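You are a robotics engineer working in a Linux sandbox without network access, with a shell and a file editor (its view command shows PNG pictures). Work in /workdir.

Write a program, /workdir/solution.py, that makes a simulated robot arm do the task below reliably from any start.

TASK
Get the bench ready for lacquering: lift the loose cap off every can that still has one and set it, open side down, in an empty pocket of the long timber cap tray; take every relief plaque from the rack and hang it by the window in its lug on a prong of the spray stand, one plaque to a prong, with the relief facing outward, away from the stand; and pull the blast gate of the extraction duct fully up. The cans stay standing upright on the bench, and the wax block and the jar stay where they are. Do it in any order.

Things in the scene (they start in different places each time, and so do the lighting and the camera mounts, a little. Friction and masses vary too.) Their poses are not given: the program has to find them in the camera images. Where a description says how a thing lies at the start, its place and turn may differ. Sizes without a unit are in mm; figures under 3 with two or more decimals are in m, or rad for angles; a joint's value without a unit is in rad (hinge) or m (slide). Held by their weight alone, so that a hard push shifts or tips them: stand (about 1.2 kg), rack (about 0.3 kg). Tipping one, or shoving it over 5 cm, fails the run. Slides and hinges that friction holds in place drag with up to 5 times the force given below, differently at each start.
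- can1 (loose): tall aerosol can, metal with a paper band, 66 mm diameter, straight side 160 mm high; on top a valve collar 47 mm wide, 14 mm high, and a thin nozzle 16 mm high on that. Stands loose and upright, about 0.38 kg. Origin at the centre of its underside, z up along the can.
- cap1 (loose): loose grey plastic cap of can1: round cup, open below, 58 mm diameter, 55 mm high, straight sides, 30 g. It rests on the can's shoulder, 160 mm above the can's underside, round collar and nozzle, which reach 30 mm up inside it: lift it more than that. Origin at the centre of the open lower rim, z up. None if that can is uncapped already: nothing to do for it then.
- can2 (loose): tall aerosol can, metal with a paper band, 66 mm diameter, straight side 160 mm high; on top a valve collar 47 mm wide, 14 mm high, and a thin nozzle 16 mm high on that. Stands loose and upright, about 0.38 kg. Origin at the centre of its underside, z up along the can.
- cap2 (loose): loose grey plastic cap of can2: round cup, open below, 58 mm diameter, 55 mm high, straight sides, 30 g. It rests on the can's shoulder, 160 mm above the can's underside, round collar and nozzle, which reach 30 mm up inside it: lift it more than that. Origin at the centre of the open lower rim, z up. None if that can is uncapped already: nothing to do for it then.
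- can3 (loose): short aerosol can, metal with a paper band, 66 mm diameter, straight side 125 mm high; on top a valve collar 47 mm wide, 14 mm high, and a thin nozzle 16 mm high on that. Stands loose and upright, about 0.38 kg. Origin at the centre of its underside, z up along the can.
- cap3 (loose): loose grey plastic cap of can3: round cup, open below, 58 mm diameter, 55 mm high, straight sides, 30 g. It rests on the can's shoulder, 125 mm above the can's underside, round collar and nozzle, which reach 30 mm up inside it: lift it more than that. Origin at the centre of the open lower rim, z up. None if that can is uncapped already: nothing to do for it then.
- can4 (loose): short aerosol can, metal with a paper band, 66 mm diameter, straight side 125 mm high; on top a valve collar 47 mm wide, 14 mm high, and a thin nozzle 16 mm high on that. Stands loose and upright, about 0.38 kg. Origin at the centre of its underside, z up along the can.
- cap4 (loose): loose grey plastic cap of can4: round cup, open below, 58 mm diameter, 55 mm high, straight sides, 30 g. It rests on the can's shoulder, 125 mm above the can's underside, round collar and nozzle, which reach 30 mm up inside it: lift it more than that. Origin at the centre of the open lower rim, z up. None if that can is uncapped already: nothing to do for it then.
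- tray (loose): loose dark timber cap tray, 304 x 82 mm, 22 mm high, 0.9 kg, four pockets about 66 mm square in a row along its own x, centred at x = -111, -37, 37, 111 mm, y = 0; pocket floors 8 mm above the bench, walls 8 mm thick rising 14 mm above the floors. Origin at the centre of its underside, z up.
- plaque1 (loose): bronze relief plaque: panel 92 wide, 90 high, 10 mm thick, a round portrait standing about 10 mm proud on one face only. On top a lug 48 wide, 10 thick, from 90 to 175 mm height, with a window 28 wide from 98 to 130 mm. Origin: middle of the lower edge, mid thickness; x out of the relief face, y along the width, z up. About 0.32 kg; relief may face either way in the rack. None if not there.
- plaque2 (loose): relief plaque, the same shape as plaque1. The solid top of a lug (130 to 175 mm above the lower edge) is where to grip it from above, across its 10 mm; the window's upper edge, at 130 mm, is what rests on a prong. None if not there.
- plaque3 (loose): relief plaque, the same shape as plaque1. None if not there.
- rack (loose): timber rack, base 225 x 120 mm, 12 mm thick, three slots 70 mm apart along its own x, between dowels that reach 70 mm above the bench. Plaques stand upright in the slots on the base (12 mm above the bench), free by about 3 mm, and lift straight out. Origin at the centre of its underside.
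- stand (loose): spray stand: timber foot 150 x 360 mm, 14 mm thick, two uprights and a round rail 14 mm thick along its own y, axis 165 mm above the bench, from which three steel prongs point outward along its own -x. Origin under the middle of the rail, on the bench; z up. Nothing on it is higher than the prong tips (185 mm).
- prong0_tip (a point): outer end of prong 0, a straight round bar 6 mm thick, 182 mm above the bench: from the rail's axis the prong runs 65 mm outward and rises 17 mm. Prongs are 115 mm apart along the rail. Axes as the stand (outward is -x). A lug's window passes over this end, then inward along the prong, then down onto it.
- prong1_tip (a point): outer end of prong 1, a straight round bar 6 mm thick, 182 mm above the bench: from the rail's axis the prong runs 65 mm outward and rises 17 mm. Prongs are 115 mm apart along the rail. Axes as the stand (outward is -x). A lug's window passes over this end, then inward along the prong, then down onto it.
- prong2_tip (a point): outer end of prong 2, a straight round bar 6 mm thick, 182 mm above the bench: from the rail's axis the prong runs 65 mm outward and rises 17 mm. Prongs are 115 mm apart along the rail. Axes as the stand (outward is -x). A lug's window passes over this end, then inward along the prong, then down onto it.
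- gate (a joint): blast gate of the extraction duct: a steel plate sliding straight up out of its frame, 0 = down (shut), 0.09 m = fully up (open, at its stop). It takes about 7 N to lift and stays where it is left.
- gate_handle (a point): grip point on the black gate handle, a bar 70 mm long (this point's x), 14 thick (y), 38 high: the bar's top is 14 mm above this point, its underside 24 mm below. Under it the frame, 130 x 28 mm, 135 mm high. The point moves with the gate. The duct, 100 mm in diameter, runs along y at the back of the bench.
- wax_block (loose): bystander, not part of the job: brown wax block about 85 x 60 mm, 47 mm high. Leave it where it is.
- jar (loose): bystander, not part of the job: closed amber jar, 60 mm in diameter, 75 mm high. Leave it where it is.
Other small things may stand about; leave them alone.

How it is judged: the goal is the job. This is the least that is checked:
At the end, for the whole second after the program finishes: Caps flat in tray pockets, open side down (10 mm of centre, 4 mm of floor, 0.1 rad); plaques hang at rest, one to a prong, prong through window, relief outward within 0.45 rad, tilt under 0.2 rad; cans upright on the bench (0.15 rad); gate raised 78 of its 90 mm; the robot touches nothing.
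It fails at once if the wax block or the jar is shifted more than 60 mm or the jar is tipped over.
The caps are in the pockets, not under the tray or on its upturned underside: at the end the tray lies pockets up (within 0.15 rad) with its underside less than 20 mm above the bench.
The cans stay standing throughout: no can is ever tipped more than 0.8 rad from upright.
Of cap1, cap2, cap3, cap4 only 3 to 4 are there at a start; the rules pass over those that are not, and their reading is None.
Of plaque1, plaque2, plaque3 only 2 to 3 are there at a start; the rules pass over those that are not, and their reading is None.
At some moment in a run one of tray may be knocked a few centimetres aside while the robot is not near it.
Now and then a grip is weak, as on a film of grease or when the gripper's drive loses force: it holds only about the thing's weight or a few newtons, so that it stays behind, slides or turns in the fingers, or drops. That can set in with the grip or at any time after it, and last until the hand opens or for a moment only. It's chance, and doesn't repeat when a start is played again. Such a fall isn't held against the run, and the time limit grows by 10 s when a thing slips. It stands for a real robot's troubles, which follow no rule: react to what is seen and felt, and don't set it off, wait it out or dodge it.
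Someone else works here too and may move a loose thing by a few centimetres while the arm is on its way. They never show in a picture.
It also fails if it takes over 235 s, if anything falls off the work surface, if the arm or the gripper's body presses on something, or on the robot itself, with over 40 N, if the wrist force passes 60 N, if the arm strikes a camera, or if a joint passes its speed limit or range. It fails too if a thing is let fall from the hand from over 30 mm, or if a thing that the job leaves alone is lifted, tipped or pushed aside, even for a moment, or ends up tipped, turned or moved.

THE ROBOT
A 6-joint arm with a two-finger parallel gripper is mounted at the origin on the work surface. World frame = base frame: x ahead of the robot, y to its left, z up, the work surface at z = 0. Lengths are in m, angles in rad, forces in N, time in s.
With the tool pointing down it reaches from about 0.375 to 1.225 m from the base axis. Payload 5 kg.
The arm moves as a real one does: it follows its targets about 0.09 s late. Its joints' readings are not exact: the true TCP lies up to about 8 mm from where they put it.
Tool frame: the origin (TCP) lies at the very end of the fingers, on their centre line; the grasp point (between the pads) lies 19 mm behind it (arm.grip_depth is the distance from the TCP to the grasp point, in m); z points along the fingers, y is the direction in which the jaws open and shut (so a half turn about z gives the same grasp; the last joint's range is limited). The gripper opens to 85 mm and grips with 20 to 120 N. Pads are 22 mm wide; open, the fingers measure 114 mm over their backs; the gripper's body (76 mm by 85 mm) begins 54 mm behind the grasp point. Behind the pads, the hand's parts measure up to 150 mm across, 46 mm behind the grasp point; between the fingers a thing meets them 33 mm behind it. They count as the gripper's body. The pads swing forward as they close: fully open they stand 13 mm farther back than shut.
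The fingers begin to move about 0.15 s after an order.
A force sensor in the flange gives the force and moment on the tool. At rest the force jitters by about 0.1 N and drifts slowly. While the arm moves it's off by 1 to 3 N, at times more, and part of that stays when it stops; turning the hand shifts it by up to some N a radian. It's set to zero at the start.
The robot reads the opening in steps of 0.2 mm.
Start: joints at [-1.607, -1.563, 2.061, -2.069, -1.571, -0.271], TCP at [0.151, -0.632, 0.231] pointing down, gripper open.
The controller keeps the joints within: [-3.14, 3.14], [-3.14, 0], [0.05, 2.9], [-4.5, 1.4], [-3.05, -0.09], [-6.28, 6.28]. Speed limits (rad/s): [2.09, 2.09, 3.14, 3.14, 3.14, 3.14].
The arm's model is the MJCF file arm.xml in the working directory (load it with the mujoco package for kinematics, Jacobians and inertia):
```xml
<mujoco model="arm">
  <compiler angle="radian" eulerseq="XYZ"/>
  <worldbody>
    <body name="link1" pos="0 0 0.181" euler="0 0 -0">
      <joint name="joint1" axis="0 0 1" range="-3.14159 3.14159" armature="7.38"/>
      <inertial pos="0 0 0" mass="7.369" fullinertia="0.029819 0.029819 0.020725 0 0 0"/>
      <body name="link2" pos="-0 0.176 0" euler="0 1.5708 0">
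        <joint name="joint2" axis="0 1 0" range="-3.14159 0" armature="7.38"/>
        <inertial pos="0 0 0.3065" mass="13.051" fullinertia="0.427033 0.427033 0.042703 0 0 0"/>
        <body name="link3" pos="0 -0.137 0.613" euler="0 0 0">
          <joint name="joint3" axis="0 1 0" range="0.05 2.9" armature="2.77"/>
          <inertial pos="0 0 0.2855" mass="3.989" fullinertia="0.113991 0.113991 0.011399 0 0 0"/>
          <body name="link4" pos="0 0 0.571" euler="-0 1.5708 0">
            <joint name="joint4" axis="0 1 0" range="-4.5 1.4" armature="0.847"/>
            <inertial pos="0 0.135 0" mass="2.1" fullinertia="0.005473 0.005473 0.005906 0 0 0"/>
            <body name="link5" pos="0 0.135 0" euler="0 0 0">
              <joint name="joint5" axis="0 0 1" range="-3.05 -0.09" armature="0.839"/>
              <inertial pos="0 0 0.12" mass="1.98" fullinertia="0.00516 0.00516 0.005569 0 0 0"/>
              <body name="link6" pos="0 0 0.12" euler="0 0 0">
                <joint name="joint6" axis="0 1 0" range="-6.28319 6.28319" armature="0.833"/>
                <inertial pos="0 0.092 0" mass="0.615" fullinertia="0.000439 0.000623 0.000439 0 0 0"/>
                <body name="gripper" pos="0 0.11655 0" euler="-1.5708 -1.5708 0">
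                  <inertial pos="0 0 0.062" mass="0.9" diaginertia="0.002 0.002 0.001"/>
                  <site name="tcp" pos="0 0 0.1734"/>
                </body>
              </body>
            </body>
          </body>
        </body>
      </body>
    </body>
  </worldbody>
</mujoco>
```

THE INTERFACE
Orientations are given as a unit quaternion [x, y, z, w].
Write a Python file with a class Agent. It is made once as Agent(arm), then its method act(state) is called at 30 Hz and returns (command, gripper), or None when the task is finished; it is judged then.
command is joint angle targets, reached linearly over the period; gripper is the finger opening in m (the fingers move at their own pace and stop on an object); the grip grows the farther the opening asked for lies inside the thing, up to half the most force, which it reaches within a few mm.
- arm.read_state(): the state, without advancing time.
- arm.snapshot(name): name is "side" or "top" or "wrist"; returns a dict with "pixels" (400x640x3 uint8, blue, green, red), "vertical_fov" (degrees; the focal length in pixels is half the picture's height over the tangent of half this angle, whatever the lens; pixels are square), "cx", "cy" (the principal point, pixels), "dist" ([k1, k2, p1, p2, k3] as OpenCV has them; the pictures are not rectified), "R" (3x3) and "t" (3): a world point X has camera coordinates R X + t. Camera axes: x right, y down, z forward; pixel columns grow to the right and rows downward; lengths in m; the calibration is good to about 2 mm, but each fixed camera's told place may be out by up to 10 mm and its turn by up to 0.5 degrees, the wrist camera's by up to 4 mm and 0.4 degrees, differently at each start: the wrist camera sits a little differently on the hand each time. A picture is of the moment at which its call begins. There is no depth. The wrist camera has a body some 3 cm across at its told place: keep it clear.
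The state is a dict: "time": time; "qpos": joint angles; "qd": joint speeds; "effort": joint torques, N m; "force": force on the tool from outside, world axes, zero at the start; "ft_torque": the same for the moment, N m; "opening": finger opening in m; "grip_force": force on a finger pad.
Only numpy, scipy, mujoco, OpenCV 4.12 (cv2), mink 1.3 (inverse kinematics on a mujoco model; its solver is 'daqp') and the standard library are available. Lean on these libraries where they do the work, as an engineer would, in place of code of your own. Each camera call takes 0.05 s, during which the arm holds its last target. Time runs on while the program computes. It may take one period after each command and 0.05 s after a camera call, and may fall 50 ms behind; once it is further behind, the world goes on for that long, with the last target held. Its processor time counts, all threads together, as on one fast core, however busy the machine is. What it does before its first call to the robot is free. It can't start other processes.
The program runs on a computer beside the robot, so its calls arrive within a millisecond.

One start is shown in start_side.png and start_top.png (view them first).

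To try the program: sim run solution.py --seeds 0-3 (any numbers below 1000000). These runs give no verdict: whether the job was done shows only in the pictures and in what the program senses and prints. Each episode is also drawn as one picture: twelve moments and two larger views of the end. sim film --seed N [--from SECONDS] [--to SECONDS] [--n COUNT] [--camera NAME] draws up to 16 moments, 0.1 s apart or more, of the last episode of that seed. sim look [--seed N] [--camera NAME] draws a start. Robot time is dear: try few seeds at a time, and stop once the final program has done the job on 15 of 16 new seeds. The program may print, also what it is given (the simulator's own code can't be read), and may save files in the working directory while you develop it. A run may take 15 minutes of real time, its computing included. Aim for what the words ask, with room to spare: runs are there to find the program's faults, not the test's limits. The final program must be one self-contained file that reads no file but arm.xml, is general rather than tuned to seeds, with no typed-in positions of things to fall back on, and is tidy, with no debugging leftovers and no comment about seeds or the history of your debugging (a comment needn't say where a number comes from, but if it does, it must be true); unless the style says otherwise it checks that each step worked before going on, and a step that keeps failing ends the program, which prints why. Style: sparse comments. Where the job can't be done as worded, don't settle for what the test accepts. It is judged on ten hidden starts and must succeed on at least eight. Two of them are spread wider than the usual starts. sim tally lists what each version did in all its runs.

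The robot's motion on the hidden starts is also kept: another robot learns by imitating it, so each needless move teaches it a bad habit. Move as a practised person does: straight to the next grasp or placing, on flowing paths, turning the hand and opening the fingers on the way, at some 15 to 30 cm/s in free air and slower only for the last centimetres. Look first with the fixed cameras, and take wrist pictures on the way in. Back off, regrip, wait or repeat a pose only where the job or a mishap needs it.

```bash
cd /workdir; ls -la; cat arm.xml | head -5; sim --help; nproc; python -V
```

View /workdir/start_side.png

View /workdir/start_top.png

```text
total 696
drwxr-xr-x  3 agent agent   4096 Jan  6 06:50 .
drwxr-xr-x 23 root  root    4096 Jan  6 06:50 ..
-rw-r--r--  1 agent agent   1916 Jan  1  1970 arm.xml
drwxr-xr-x  2 agent agent   4096 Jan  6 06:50 pics
-rw-r--r--  1 agent agent 358742 Jan  1  1970 start_side.png
-rw-r--r--  1 agent agent 334615 Jan  1  1970 start_top.png
<mujoco model="arm">
  <compiler angle="radian" eulerseq="XYZ"/>
  <worldbody>
    <body name="link1" pos="0 0 0.181" euler="0 0 -0">
      <joint name="joint1" axis="0 0 1" range="-3.14159 3.14159" armature="7.38"/>
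usage: sim [-h] {run,look,film,tally} ...

positional arguments:
  {run,look,film,tally}

options:
  -h, --help            show this help message and exit
4
Python 3.13.15
```

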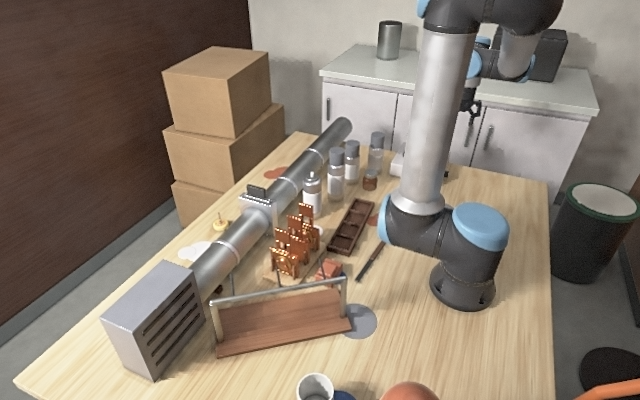

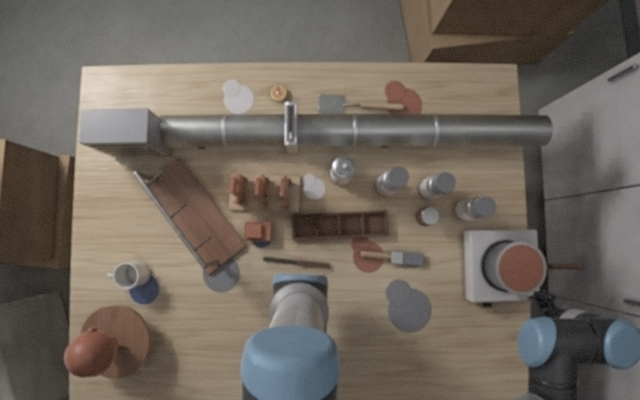

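```bash
cd /workdir; sim run --help; sim look --help; sim film --help; sim tally; ls pics; python -c "import matplotlib; print('mpl')"; pip list 2>/dev/null
```

```text
usage: sim run [-h] [--seeds SEEDS] [--film] program

positional arguments:
  program

options:
  -h, --help     show this help message and exit
  --seeds SEEDS
  --film
usage: sim look [-h] [--seed SEED] [--camera CAMERA]

options:
  -h, --help       show this help message and exit
  --seed SEED
  --camera CAMERA
usage: sim film [-h] [--seed SEED] [--from START] [--to STOP] [--n N]
                [--camera CAMERA]

options:
  -h, --help       show this help message and exit
  --seed SEED
  --from START
  --to STOP
  --n N
  --camera CAMERA
no runs yet
Traceback (most recent call last):
  File "<string>", line 1, in <module>
    import matplotlib; print('mpl')
    ^^^^^^^^^^^^^^^^^
ModuleNotFoundError: No module named 'matplotlib'
```

```bash
cd /workdir; mkdir -p data; cat > grab.py <<'E'
import pickle, os, glob, time
class Agent:
    def __init__(s, arm):
        s.arm=arm
        print([a for a in dir(arm) if not a.startswith('_')], arm.grip_depth)
    def act(s, st):
        d={n:s.arm.snapshot(n) for n in ('side','top','wrist')}
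        d['top2']=s.arm.snapshot('top');d['side2']=s.arm.snapshot('side')
        d['st']=st
        print(st)
        for n in ('side','top','wrist'): print(n,{k:v for k,v in d[n].items() if k!='pixels'})
        i=len(glob.glob('data/s*.pkl'))
        pickle.dump(d,open(f'data/s{i}.pkl','wb'))
        return None
E
time sim run grab.py --seeds 0; ls data pics
```

```text
seed 0: ran (1.62 s, 0.07 s of it while the program computed)
  peaks (forces smoothed over 0.04 s; joint_speed as a share of its limit): {'wrist_N': 0.03, 'joint_speed': 0.0}
  printed:
    ['MotionError', 'grip_depth', 'read_state', 'snapshot'] 0.0187
    {'time': 0.0, 'qpos': array([-1.60701195, -1.56330648,  2.06122266, -2.06879555, -1.57079982,
           -0.27103103]), 'qd': array([ 0.00159813, -0.0005717 , -0.0020472 , -0.0006766 , -0.001577  ,
           -0.0002464 ]), 'effort': array([ 9.49179912e-03, -4.24505196e+01, -4.12644375e+01, -4.10060111e+00,
           -1.20917982e-03,  4.01496855e-03]), 'force': array([0., 0., 0.]), 'ft_torque': array([-7.48787655e-05, -1.05356815e-03,  6.37314332e-04]), 'grip_force': 0.0, 'opening': 0.085511}
    side {'vertical_fov': 54.287899203359515, 'cx': 319.1629095989997, 'cy': 202.9083947009879, 'dist': array([0.02663468, 0.        , 0.        , 0.        , 0.        ]), 'R': array([[-0.91319697, -0.4071465 ,  0.01740748],
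           [-0.25209673,  0.53083947, -0.80910858],
           [ 0.32018515, -0.74326387, -0.5874013 ]]), 't': array([0.42282582, 0.25707381, 1.18728163])}
    top {'vertical_fov': 52.779154188350894, 'cx': 315.36284084808835, 'cy': 197.99639489746474, 'dist': array([-0.07691421,  0.        ,  0.        ,  0.        ,  0.        ]), 'R': array([[-0.01018057, -0.99994682,  0.00164723],
           [-0.99354248,  0.00992918, -0.11302548],
           [ 0.11300311, -0.00278726, -0.99359072]]), 't': array([-0.06738456,  0.51059306,  1.21191368])}
    wrist {'vertical_fov': 55.29089715176048, 'cx': 320.51124245733246, 'cy': 194.36287482853538, 'dist': array([-0.03428879,  0.        ,  0.        ,  0.        ,  0.        ]), 'R': array([[-9.72323996e-01, -2.33636414e-01,  2.69427172e-04],
           [-2.23678920e-01,  9.31215761e-01,  2.87758487e-01],
           [-6.74817559e-02,  2.79734216e-01, -9.57702971e-01]]), 't': array([-0.01454005,  0.58595932,  0.56575763])}
1 run
data:
s0.pkl

pics:

real	0m33.439s
user	0m0.046s
sys	0m0.015s
```

```bash
cd /workdir; sed -i '/print(/d' grab.py; sed -i 's/        s.arm=arm/        s.arm=arm/' grab.py; cat grab.py; time sim run grab.py --seeds 1-11 | grep seed; ls data pics
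```

```text
import pickle, os, glob, time
class Agent:
    def __init__(s, arm):
        s.arm=arm
    def act(s, st):
        d={n:s.arm.snapshot(n) for n in ('side','top','wrist')}
        d['top2']=s.arm.snapshot('top');d['side2']=s.arm.snapshot('side')
        d['st']=st
        i=len(glob.glob('data/s*.pkl'))
        pickle.dump(d,open(f'data/s{i}.pkl','wb'))
        return None
seed 1: ran (1.55 s)
seed 2: ran (1.55 s)
seed 3: ran (1.55 s)
seed 4: ran (1.55 s)
seed 5: ran (1.63 s, 0.08 s of it while the program computed)
seed 6: ran (1.65 s, 0.1 s of it while the program computed)
seed 7: ran (1.55 s)
seed 8: ran (1.55 s)
seed 9: ran (1.61 s, 0.06 s of it while the program computed)
seed 10: ran (1.55 s)
seed 11: ran (1.55 s)
data:
s0.pkl
s1.pkl
s10.pkl
s11.pkl
s2.pkl
s3.pkl
s4.pkl
s5.pkl
s6.pkl
s7.pkl
s8.pkl
s9.pkl

pics:

real	0m58.159s
user	0m0.042s
sys	0m0.333s
```

```bash
cd /workdir; mkdir -p v; cat > mont.py <<'E'
import pickle,cv2,numpy as np
np.set_printoptions(precision=3,suppress=True)
D=[pickle.load(open(f'data/s{i}.pkl','rb')) for i in range(12)]
for n in ('top','side'):
  for k in range(2):
    im=np.vstack([np.hstack([D[k*6+r*2+c][n]['pixels'] for c in range(2)]) for r in range(3)])
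    cv2.imwrite(f'v/{n}{k}.png',im)
for d in D:
  print([( -d[n]['R'].T@d[n]['t'],round(d[n]['vertical_fov'],1),d[n]['dist'][0].round(3)) for n in ('top','side','wrist')], d['st']['qpos'])
cv2.imwrite('v/w.png',np.vstack([np.hstack([D[r*2+c]['wrist']['pixels'] for c in range(2)]) for r in range(2)]))
E
python mont.py
```

View /workdir/v/top0.png

View /workdir/v/top1.png

View /workdir/v/side0.png

View /workdir/v/side1.png

View /workdir/v/w.png

```text
[(array([ 0.37 , -0.069,  1.262]), 52.8, np.float64(-0.077)), (array([0.071, 0.918, 0.898]), 54.3, np.float64(0.027)), (array([ 0.155, -0.707,  0.373]), 55.3, np.float64(-0.034))] [-1.607 -1.563  2.061 -2.069 -1.571 -0.271]
[(array([ 0.362, -0.042,  1.29 ]), 52.8, np.float64(-0.077)), (array([0.068, 0.938, 0.935]), 54.3, np.float64(0.027)), (array([ 0.155, -0.707,  0.373]), 55.3, np.float64(-0.034))] [-1.607 -1.563  2.061 -2.069 -1.571 -0.271]
[(array([ 0.375, -0.058,  1.29 ]), 52.8, np.float64(-0.077)), (array([0.05 , 0.946, 0.901]), 54.3, np.float64(0.027)), (array([ 0.155, -0.707,  0.373]), 55.3, np.float64(-0.034))] [-1.607 -1.563  2.061 -2.069 -1.571 -0.271]
[(array([ 0.347, -0.057,  1.28 ]), 52.8, np.float64(-0.077)), (array([0.07 , 0.932, 0.913]), 54.3, np.float64(0.027)), (array([ 0.155, -0.707,  0.373]), 55.3, np.float64(-0.034))] [-1.607 -1.563  2.061 -2.069 -1.571 -0.271]
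[(array([ 0.349, -0.071,  1.281]), 52.8, np.float64(-0.077)), (array([0.086, 0.904, 0.928]), 54.3, np.float64(0.027)), (array([ 0.155, -0.707,  0.373]), 55.3, np.float64(-0.034))] [-1.607 -1.563  2.061 -2.069 -1.571 -0.271]
[(array([ 0.359, -0.046,  1.27 ]), 52.8, np.float64(-0.077)), (array([0.051, 0.928, 0.921]), 54.3, np.float64(0.027)), (array([ 0.155, -0.707,  0.373]), 55.3, np.float64(-0.034))] [-1.607 -1.563  2.061 -2.069 -1.571 -0.271]
[(array([ 0.385, -0.071,  1.276]), 52.8, np.float64(-0.077)), (array([0.069, 0.922, 0.914]), 54.3, np.float64(0.027)), (array([ 0.155, -0.707,  0.373]), 55.3, np.float64(-0.034))] [-1.607 -1.563  2.061 -2.069 -1.571 -0.271]
[(array([ 0.343, -0.069,  1.265]), 52.8, np.float64(-0.077)), (array([0.051, 0.916, 0.921]), 54.3, np.float64(0.027)), (array([ 0.155, -0.707,  0.373]), 55.3, np.float64(-0.034))] [-1.607 -1.563  2.061 -2.069 -1.571 -0.271]
[(array([ 0.381, -0.052,  1.279]), 52.8, np.float64(-0.077)), (array([0.084, 0.918, 0.939]), 54.3, np.float64(0.027)), (array([ 0.155, -0.707,  0.373]), 55.3, np.float64(-0.034))] [-1.607 -1.563  2.061 -2.069 -1.571 -0.271]
[(array([ 0.386, -0.07 ,  1.291]), 52.8, np.float64(-0.077)), (array([0.088, 0.94 , 0.94 ]), 54.3, np.float64(0.027)), (array([ 0.155, -0.707,  0.373]), 55.3, np.float64(-0.034))] [-1.607 -1.563  2.061 -2.069 -1.571 -0.271]
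[(array([ 0.362, -0.057,  1.287]), 52.8, np.float64(-0.077)), (array([0.083, 0.936, 0.919]), 54.3, np.float64(0.027)), (array([ 0.155, -0.707,  0.373]), 55.3, np.float64(-0.034))] [-1.607 -1.563  2.061 -2.069 -1.571 -0.271]
[(array([ 0.354, -0.067,  1.292]), 52.8, np.float64(-0.077)), (array([0.079, 0.916, 0.945]), 54.3, np.float64(0.027)), (array([ 0.155, -0.707,  0.373]), 55.3, np.float64(-0.034))] [-1.607 -1.563  2.061 -2.069 -1.571 -0.271]
```

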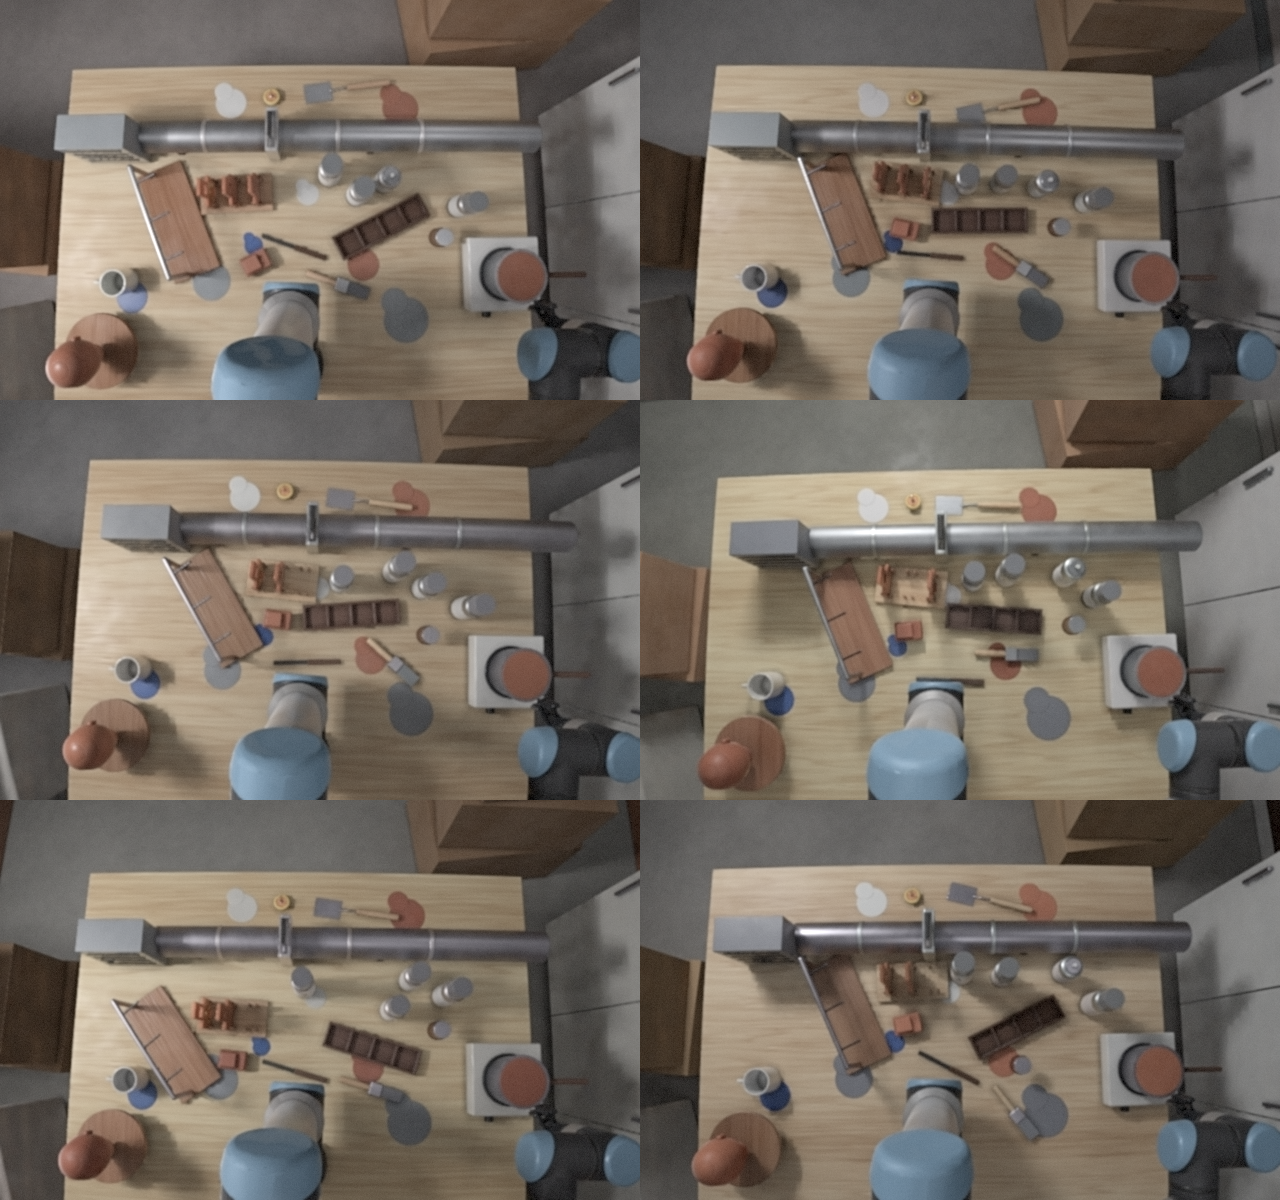

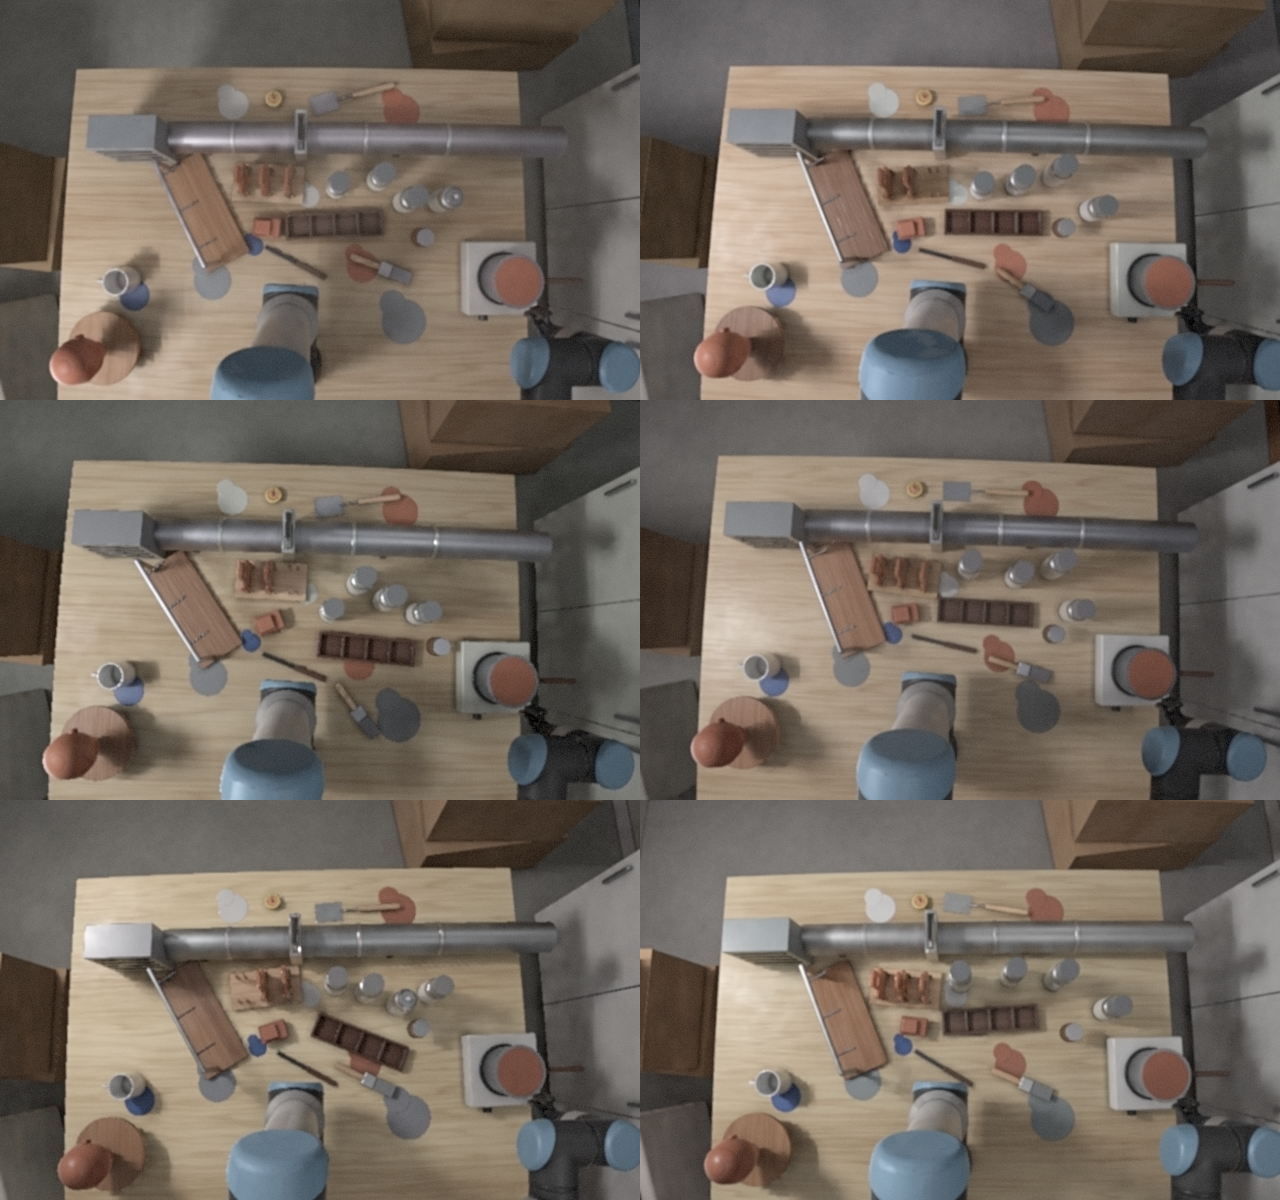

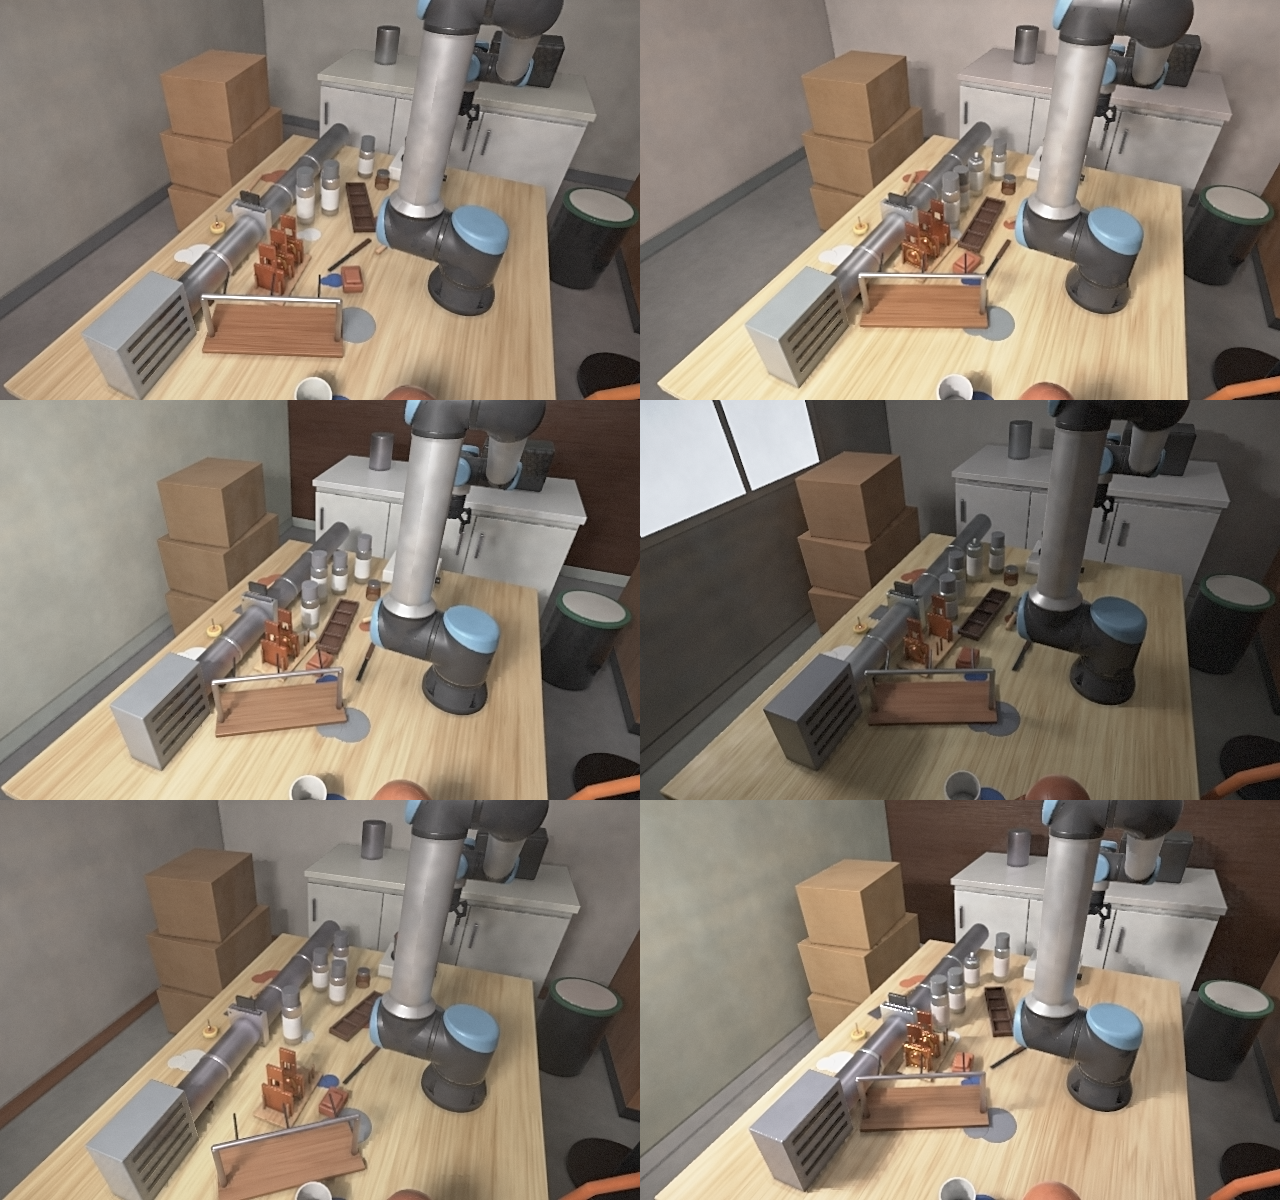

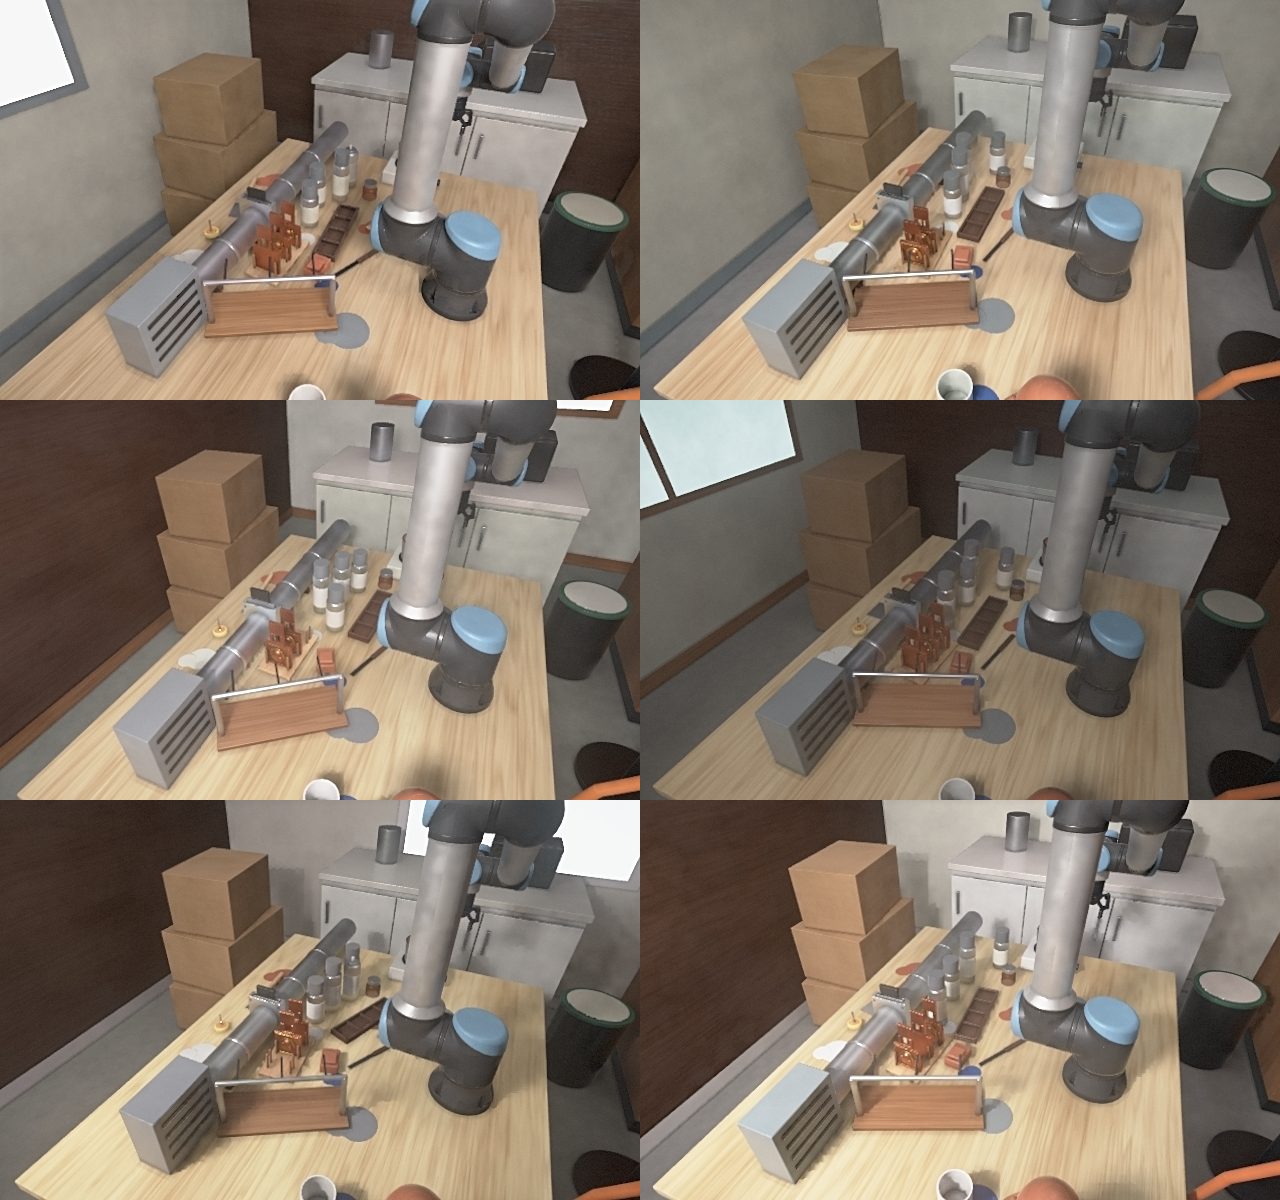

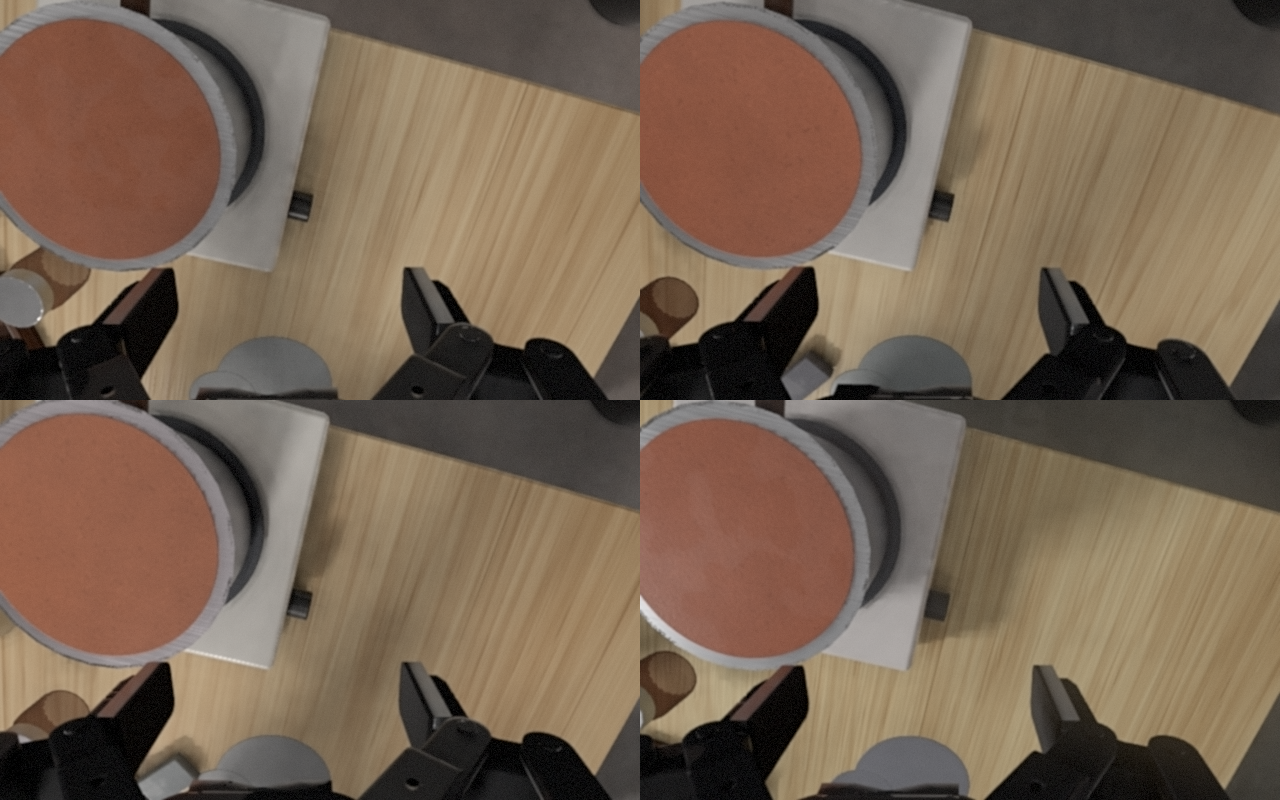

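```bash
cd /workdir; cat > t1.py <<'E'
import pickle,cv2,numpy as np,mujoco
np.set_printoptions(precision=4,suppress=True)
D=[pickle.load(open(f'data/s{i}.pkl','rb')) for i in range(12)]
m=mujoco.MjModel.from_xml_path('arm.xml');d=mujoco.MjData(m)
for s in D[:4]:
  d.qpos[:]=s['st']['qpos'];mujoco.mj_kinematics(m,d)
  p=d.site_xpos[0];R=d.site_xmat[0].reshape(3,3);w=s['wrist']
  print(p,R,'\n',R.T@(-w['R'].T@w['t']-p),'\n',R.T@w['R'].T)
  print(np.std(s['top']['pixels'].astype(float)-s['top2']['pixels']),np.std(s['side']['pixels'].astype(float)-s['side2']['pixels']))
cv2.imwrite('v/a.png',np.vstack([cv2.resize(D[i]['top']['pixels'][100:290,110:510],None,fx=3.5,fy=3.5,interpolation=cv2.INTER_CUBIC) for i in (0,5)]))
cv2.imwrite('v/b.png',np.vstack([np.hstack([cv2.resize(D[i]['side']['pixels'][120:360,180:420],None,fx=3,fy=3,interpolation=cv2.INTER_CUBIC) for i in k]) for k in ((0,5),(3,7))]))
E
python t1.py
```

View /workdir/v/a.png

View /workdir/v/b.png

```text
[ 0.1512 -0.6322  0.2313] [[ 0.2327 -0.9726 -0.    ]
 [-0.9726 -0.2327 -0.0001]
 [ 0.0001  0.     -1.    ]] 
 [ 0.074   0.0137 -0.1419] 
 [[ 0.001  -0.9577 -0.2878]
 [ 1.      0.0009  0.0005]
 [-0.0002 -0.2878  0.9577]]
2.9154902058707663 2.143558415196629
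[ 0.1512 -0.6322  0.2313] [[ 0.2327 -0.9726 -0.    ]
 [-0.9726 -0.2327 -0.0001]
 [ 0.0001  0.     -1.    ]] 
 [ 0.074   0.0137 -0.1419] 
 [[ 0.001  -0.9577 -0.2878]
 [ 1.      0.0009  0.0005]
 [-0.0002 -0.2878  0.9577]]
3.2888010277143893 2.0648462474958094
[ 0.1512 -0.6322  0.2313] [[ 0.2327 -0.9726  0.    ]
 [-0.9726 -0.2327 -0.0001]
 [ 0.0001  0.     -1.    ]] 
 [ 0.074   0.0137 -0.1419] 
 [[ 0.001  -0.9577 -0.2878]
 [ 1.      0.0009  0.0005]
 [-0.0003 -0.2878  0.9577]]
3.0612931724042354 2.2057110660349
[ 0.1512 -0.6322  0.2313] [[ 0.2326 -0.9726 -0.    ]
 [-0.9726 -0.2326 -0.0001]
 [ 0.0001  0.     -1.    ]] 
 [ 0.074   0.0137 -0.1419] 
 [[ 0.001  -0.9577 -0.2878]
 [ 1.      0.0009  0.0005]
 [-0.0002 -0.2878  0.9577]]
2.8263326948023977 2.8707067454402186
```

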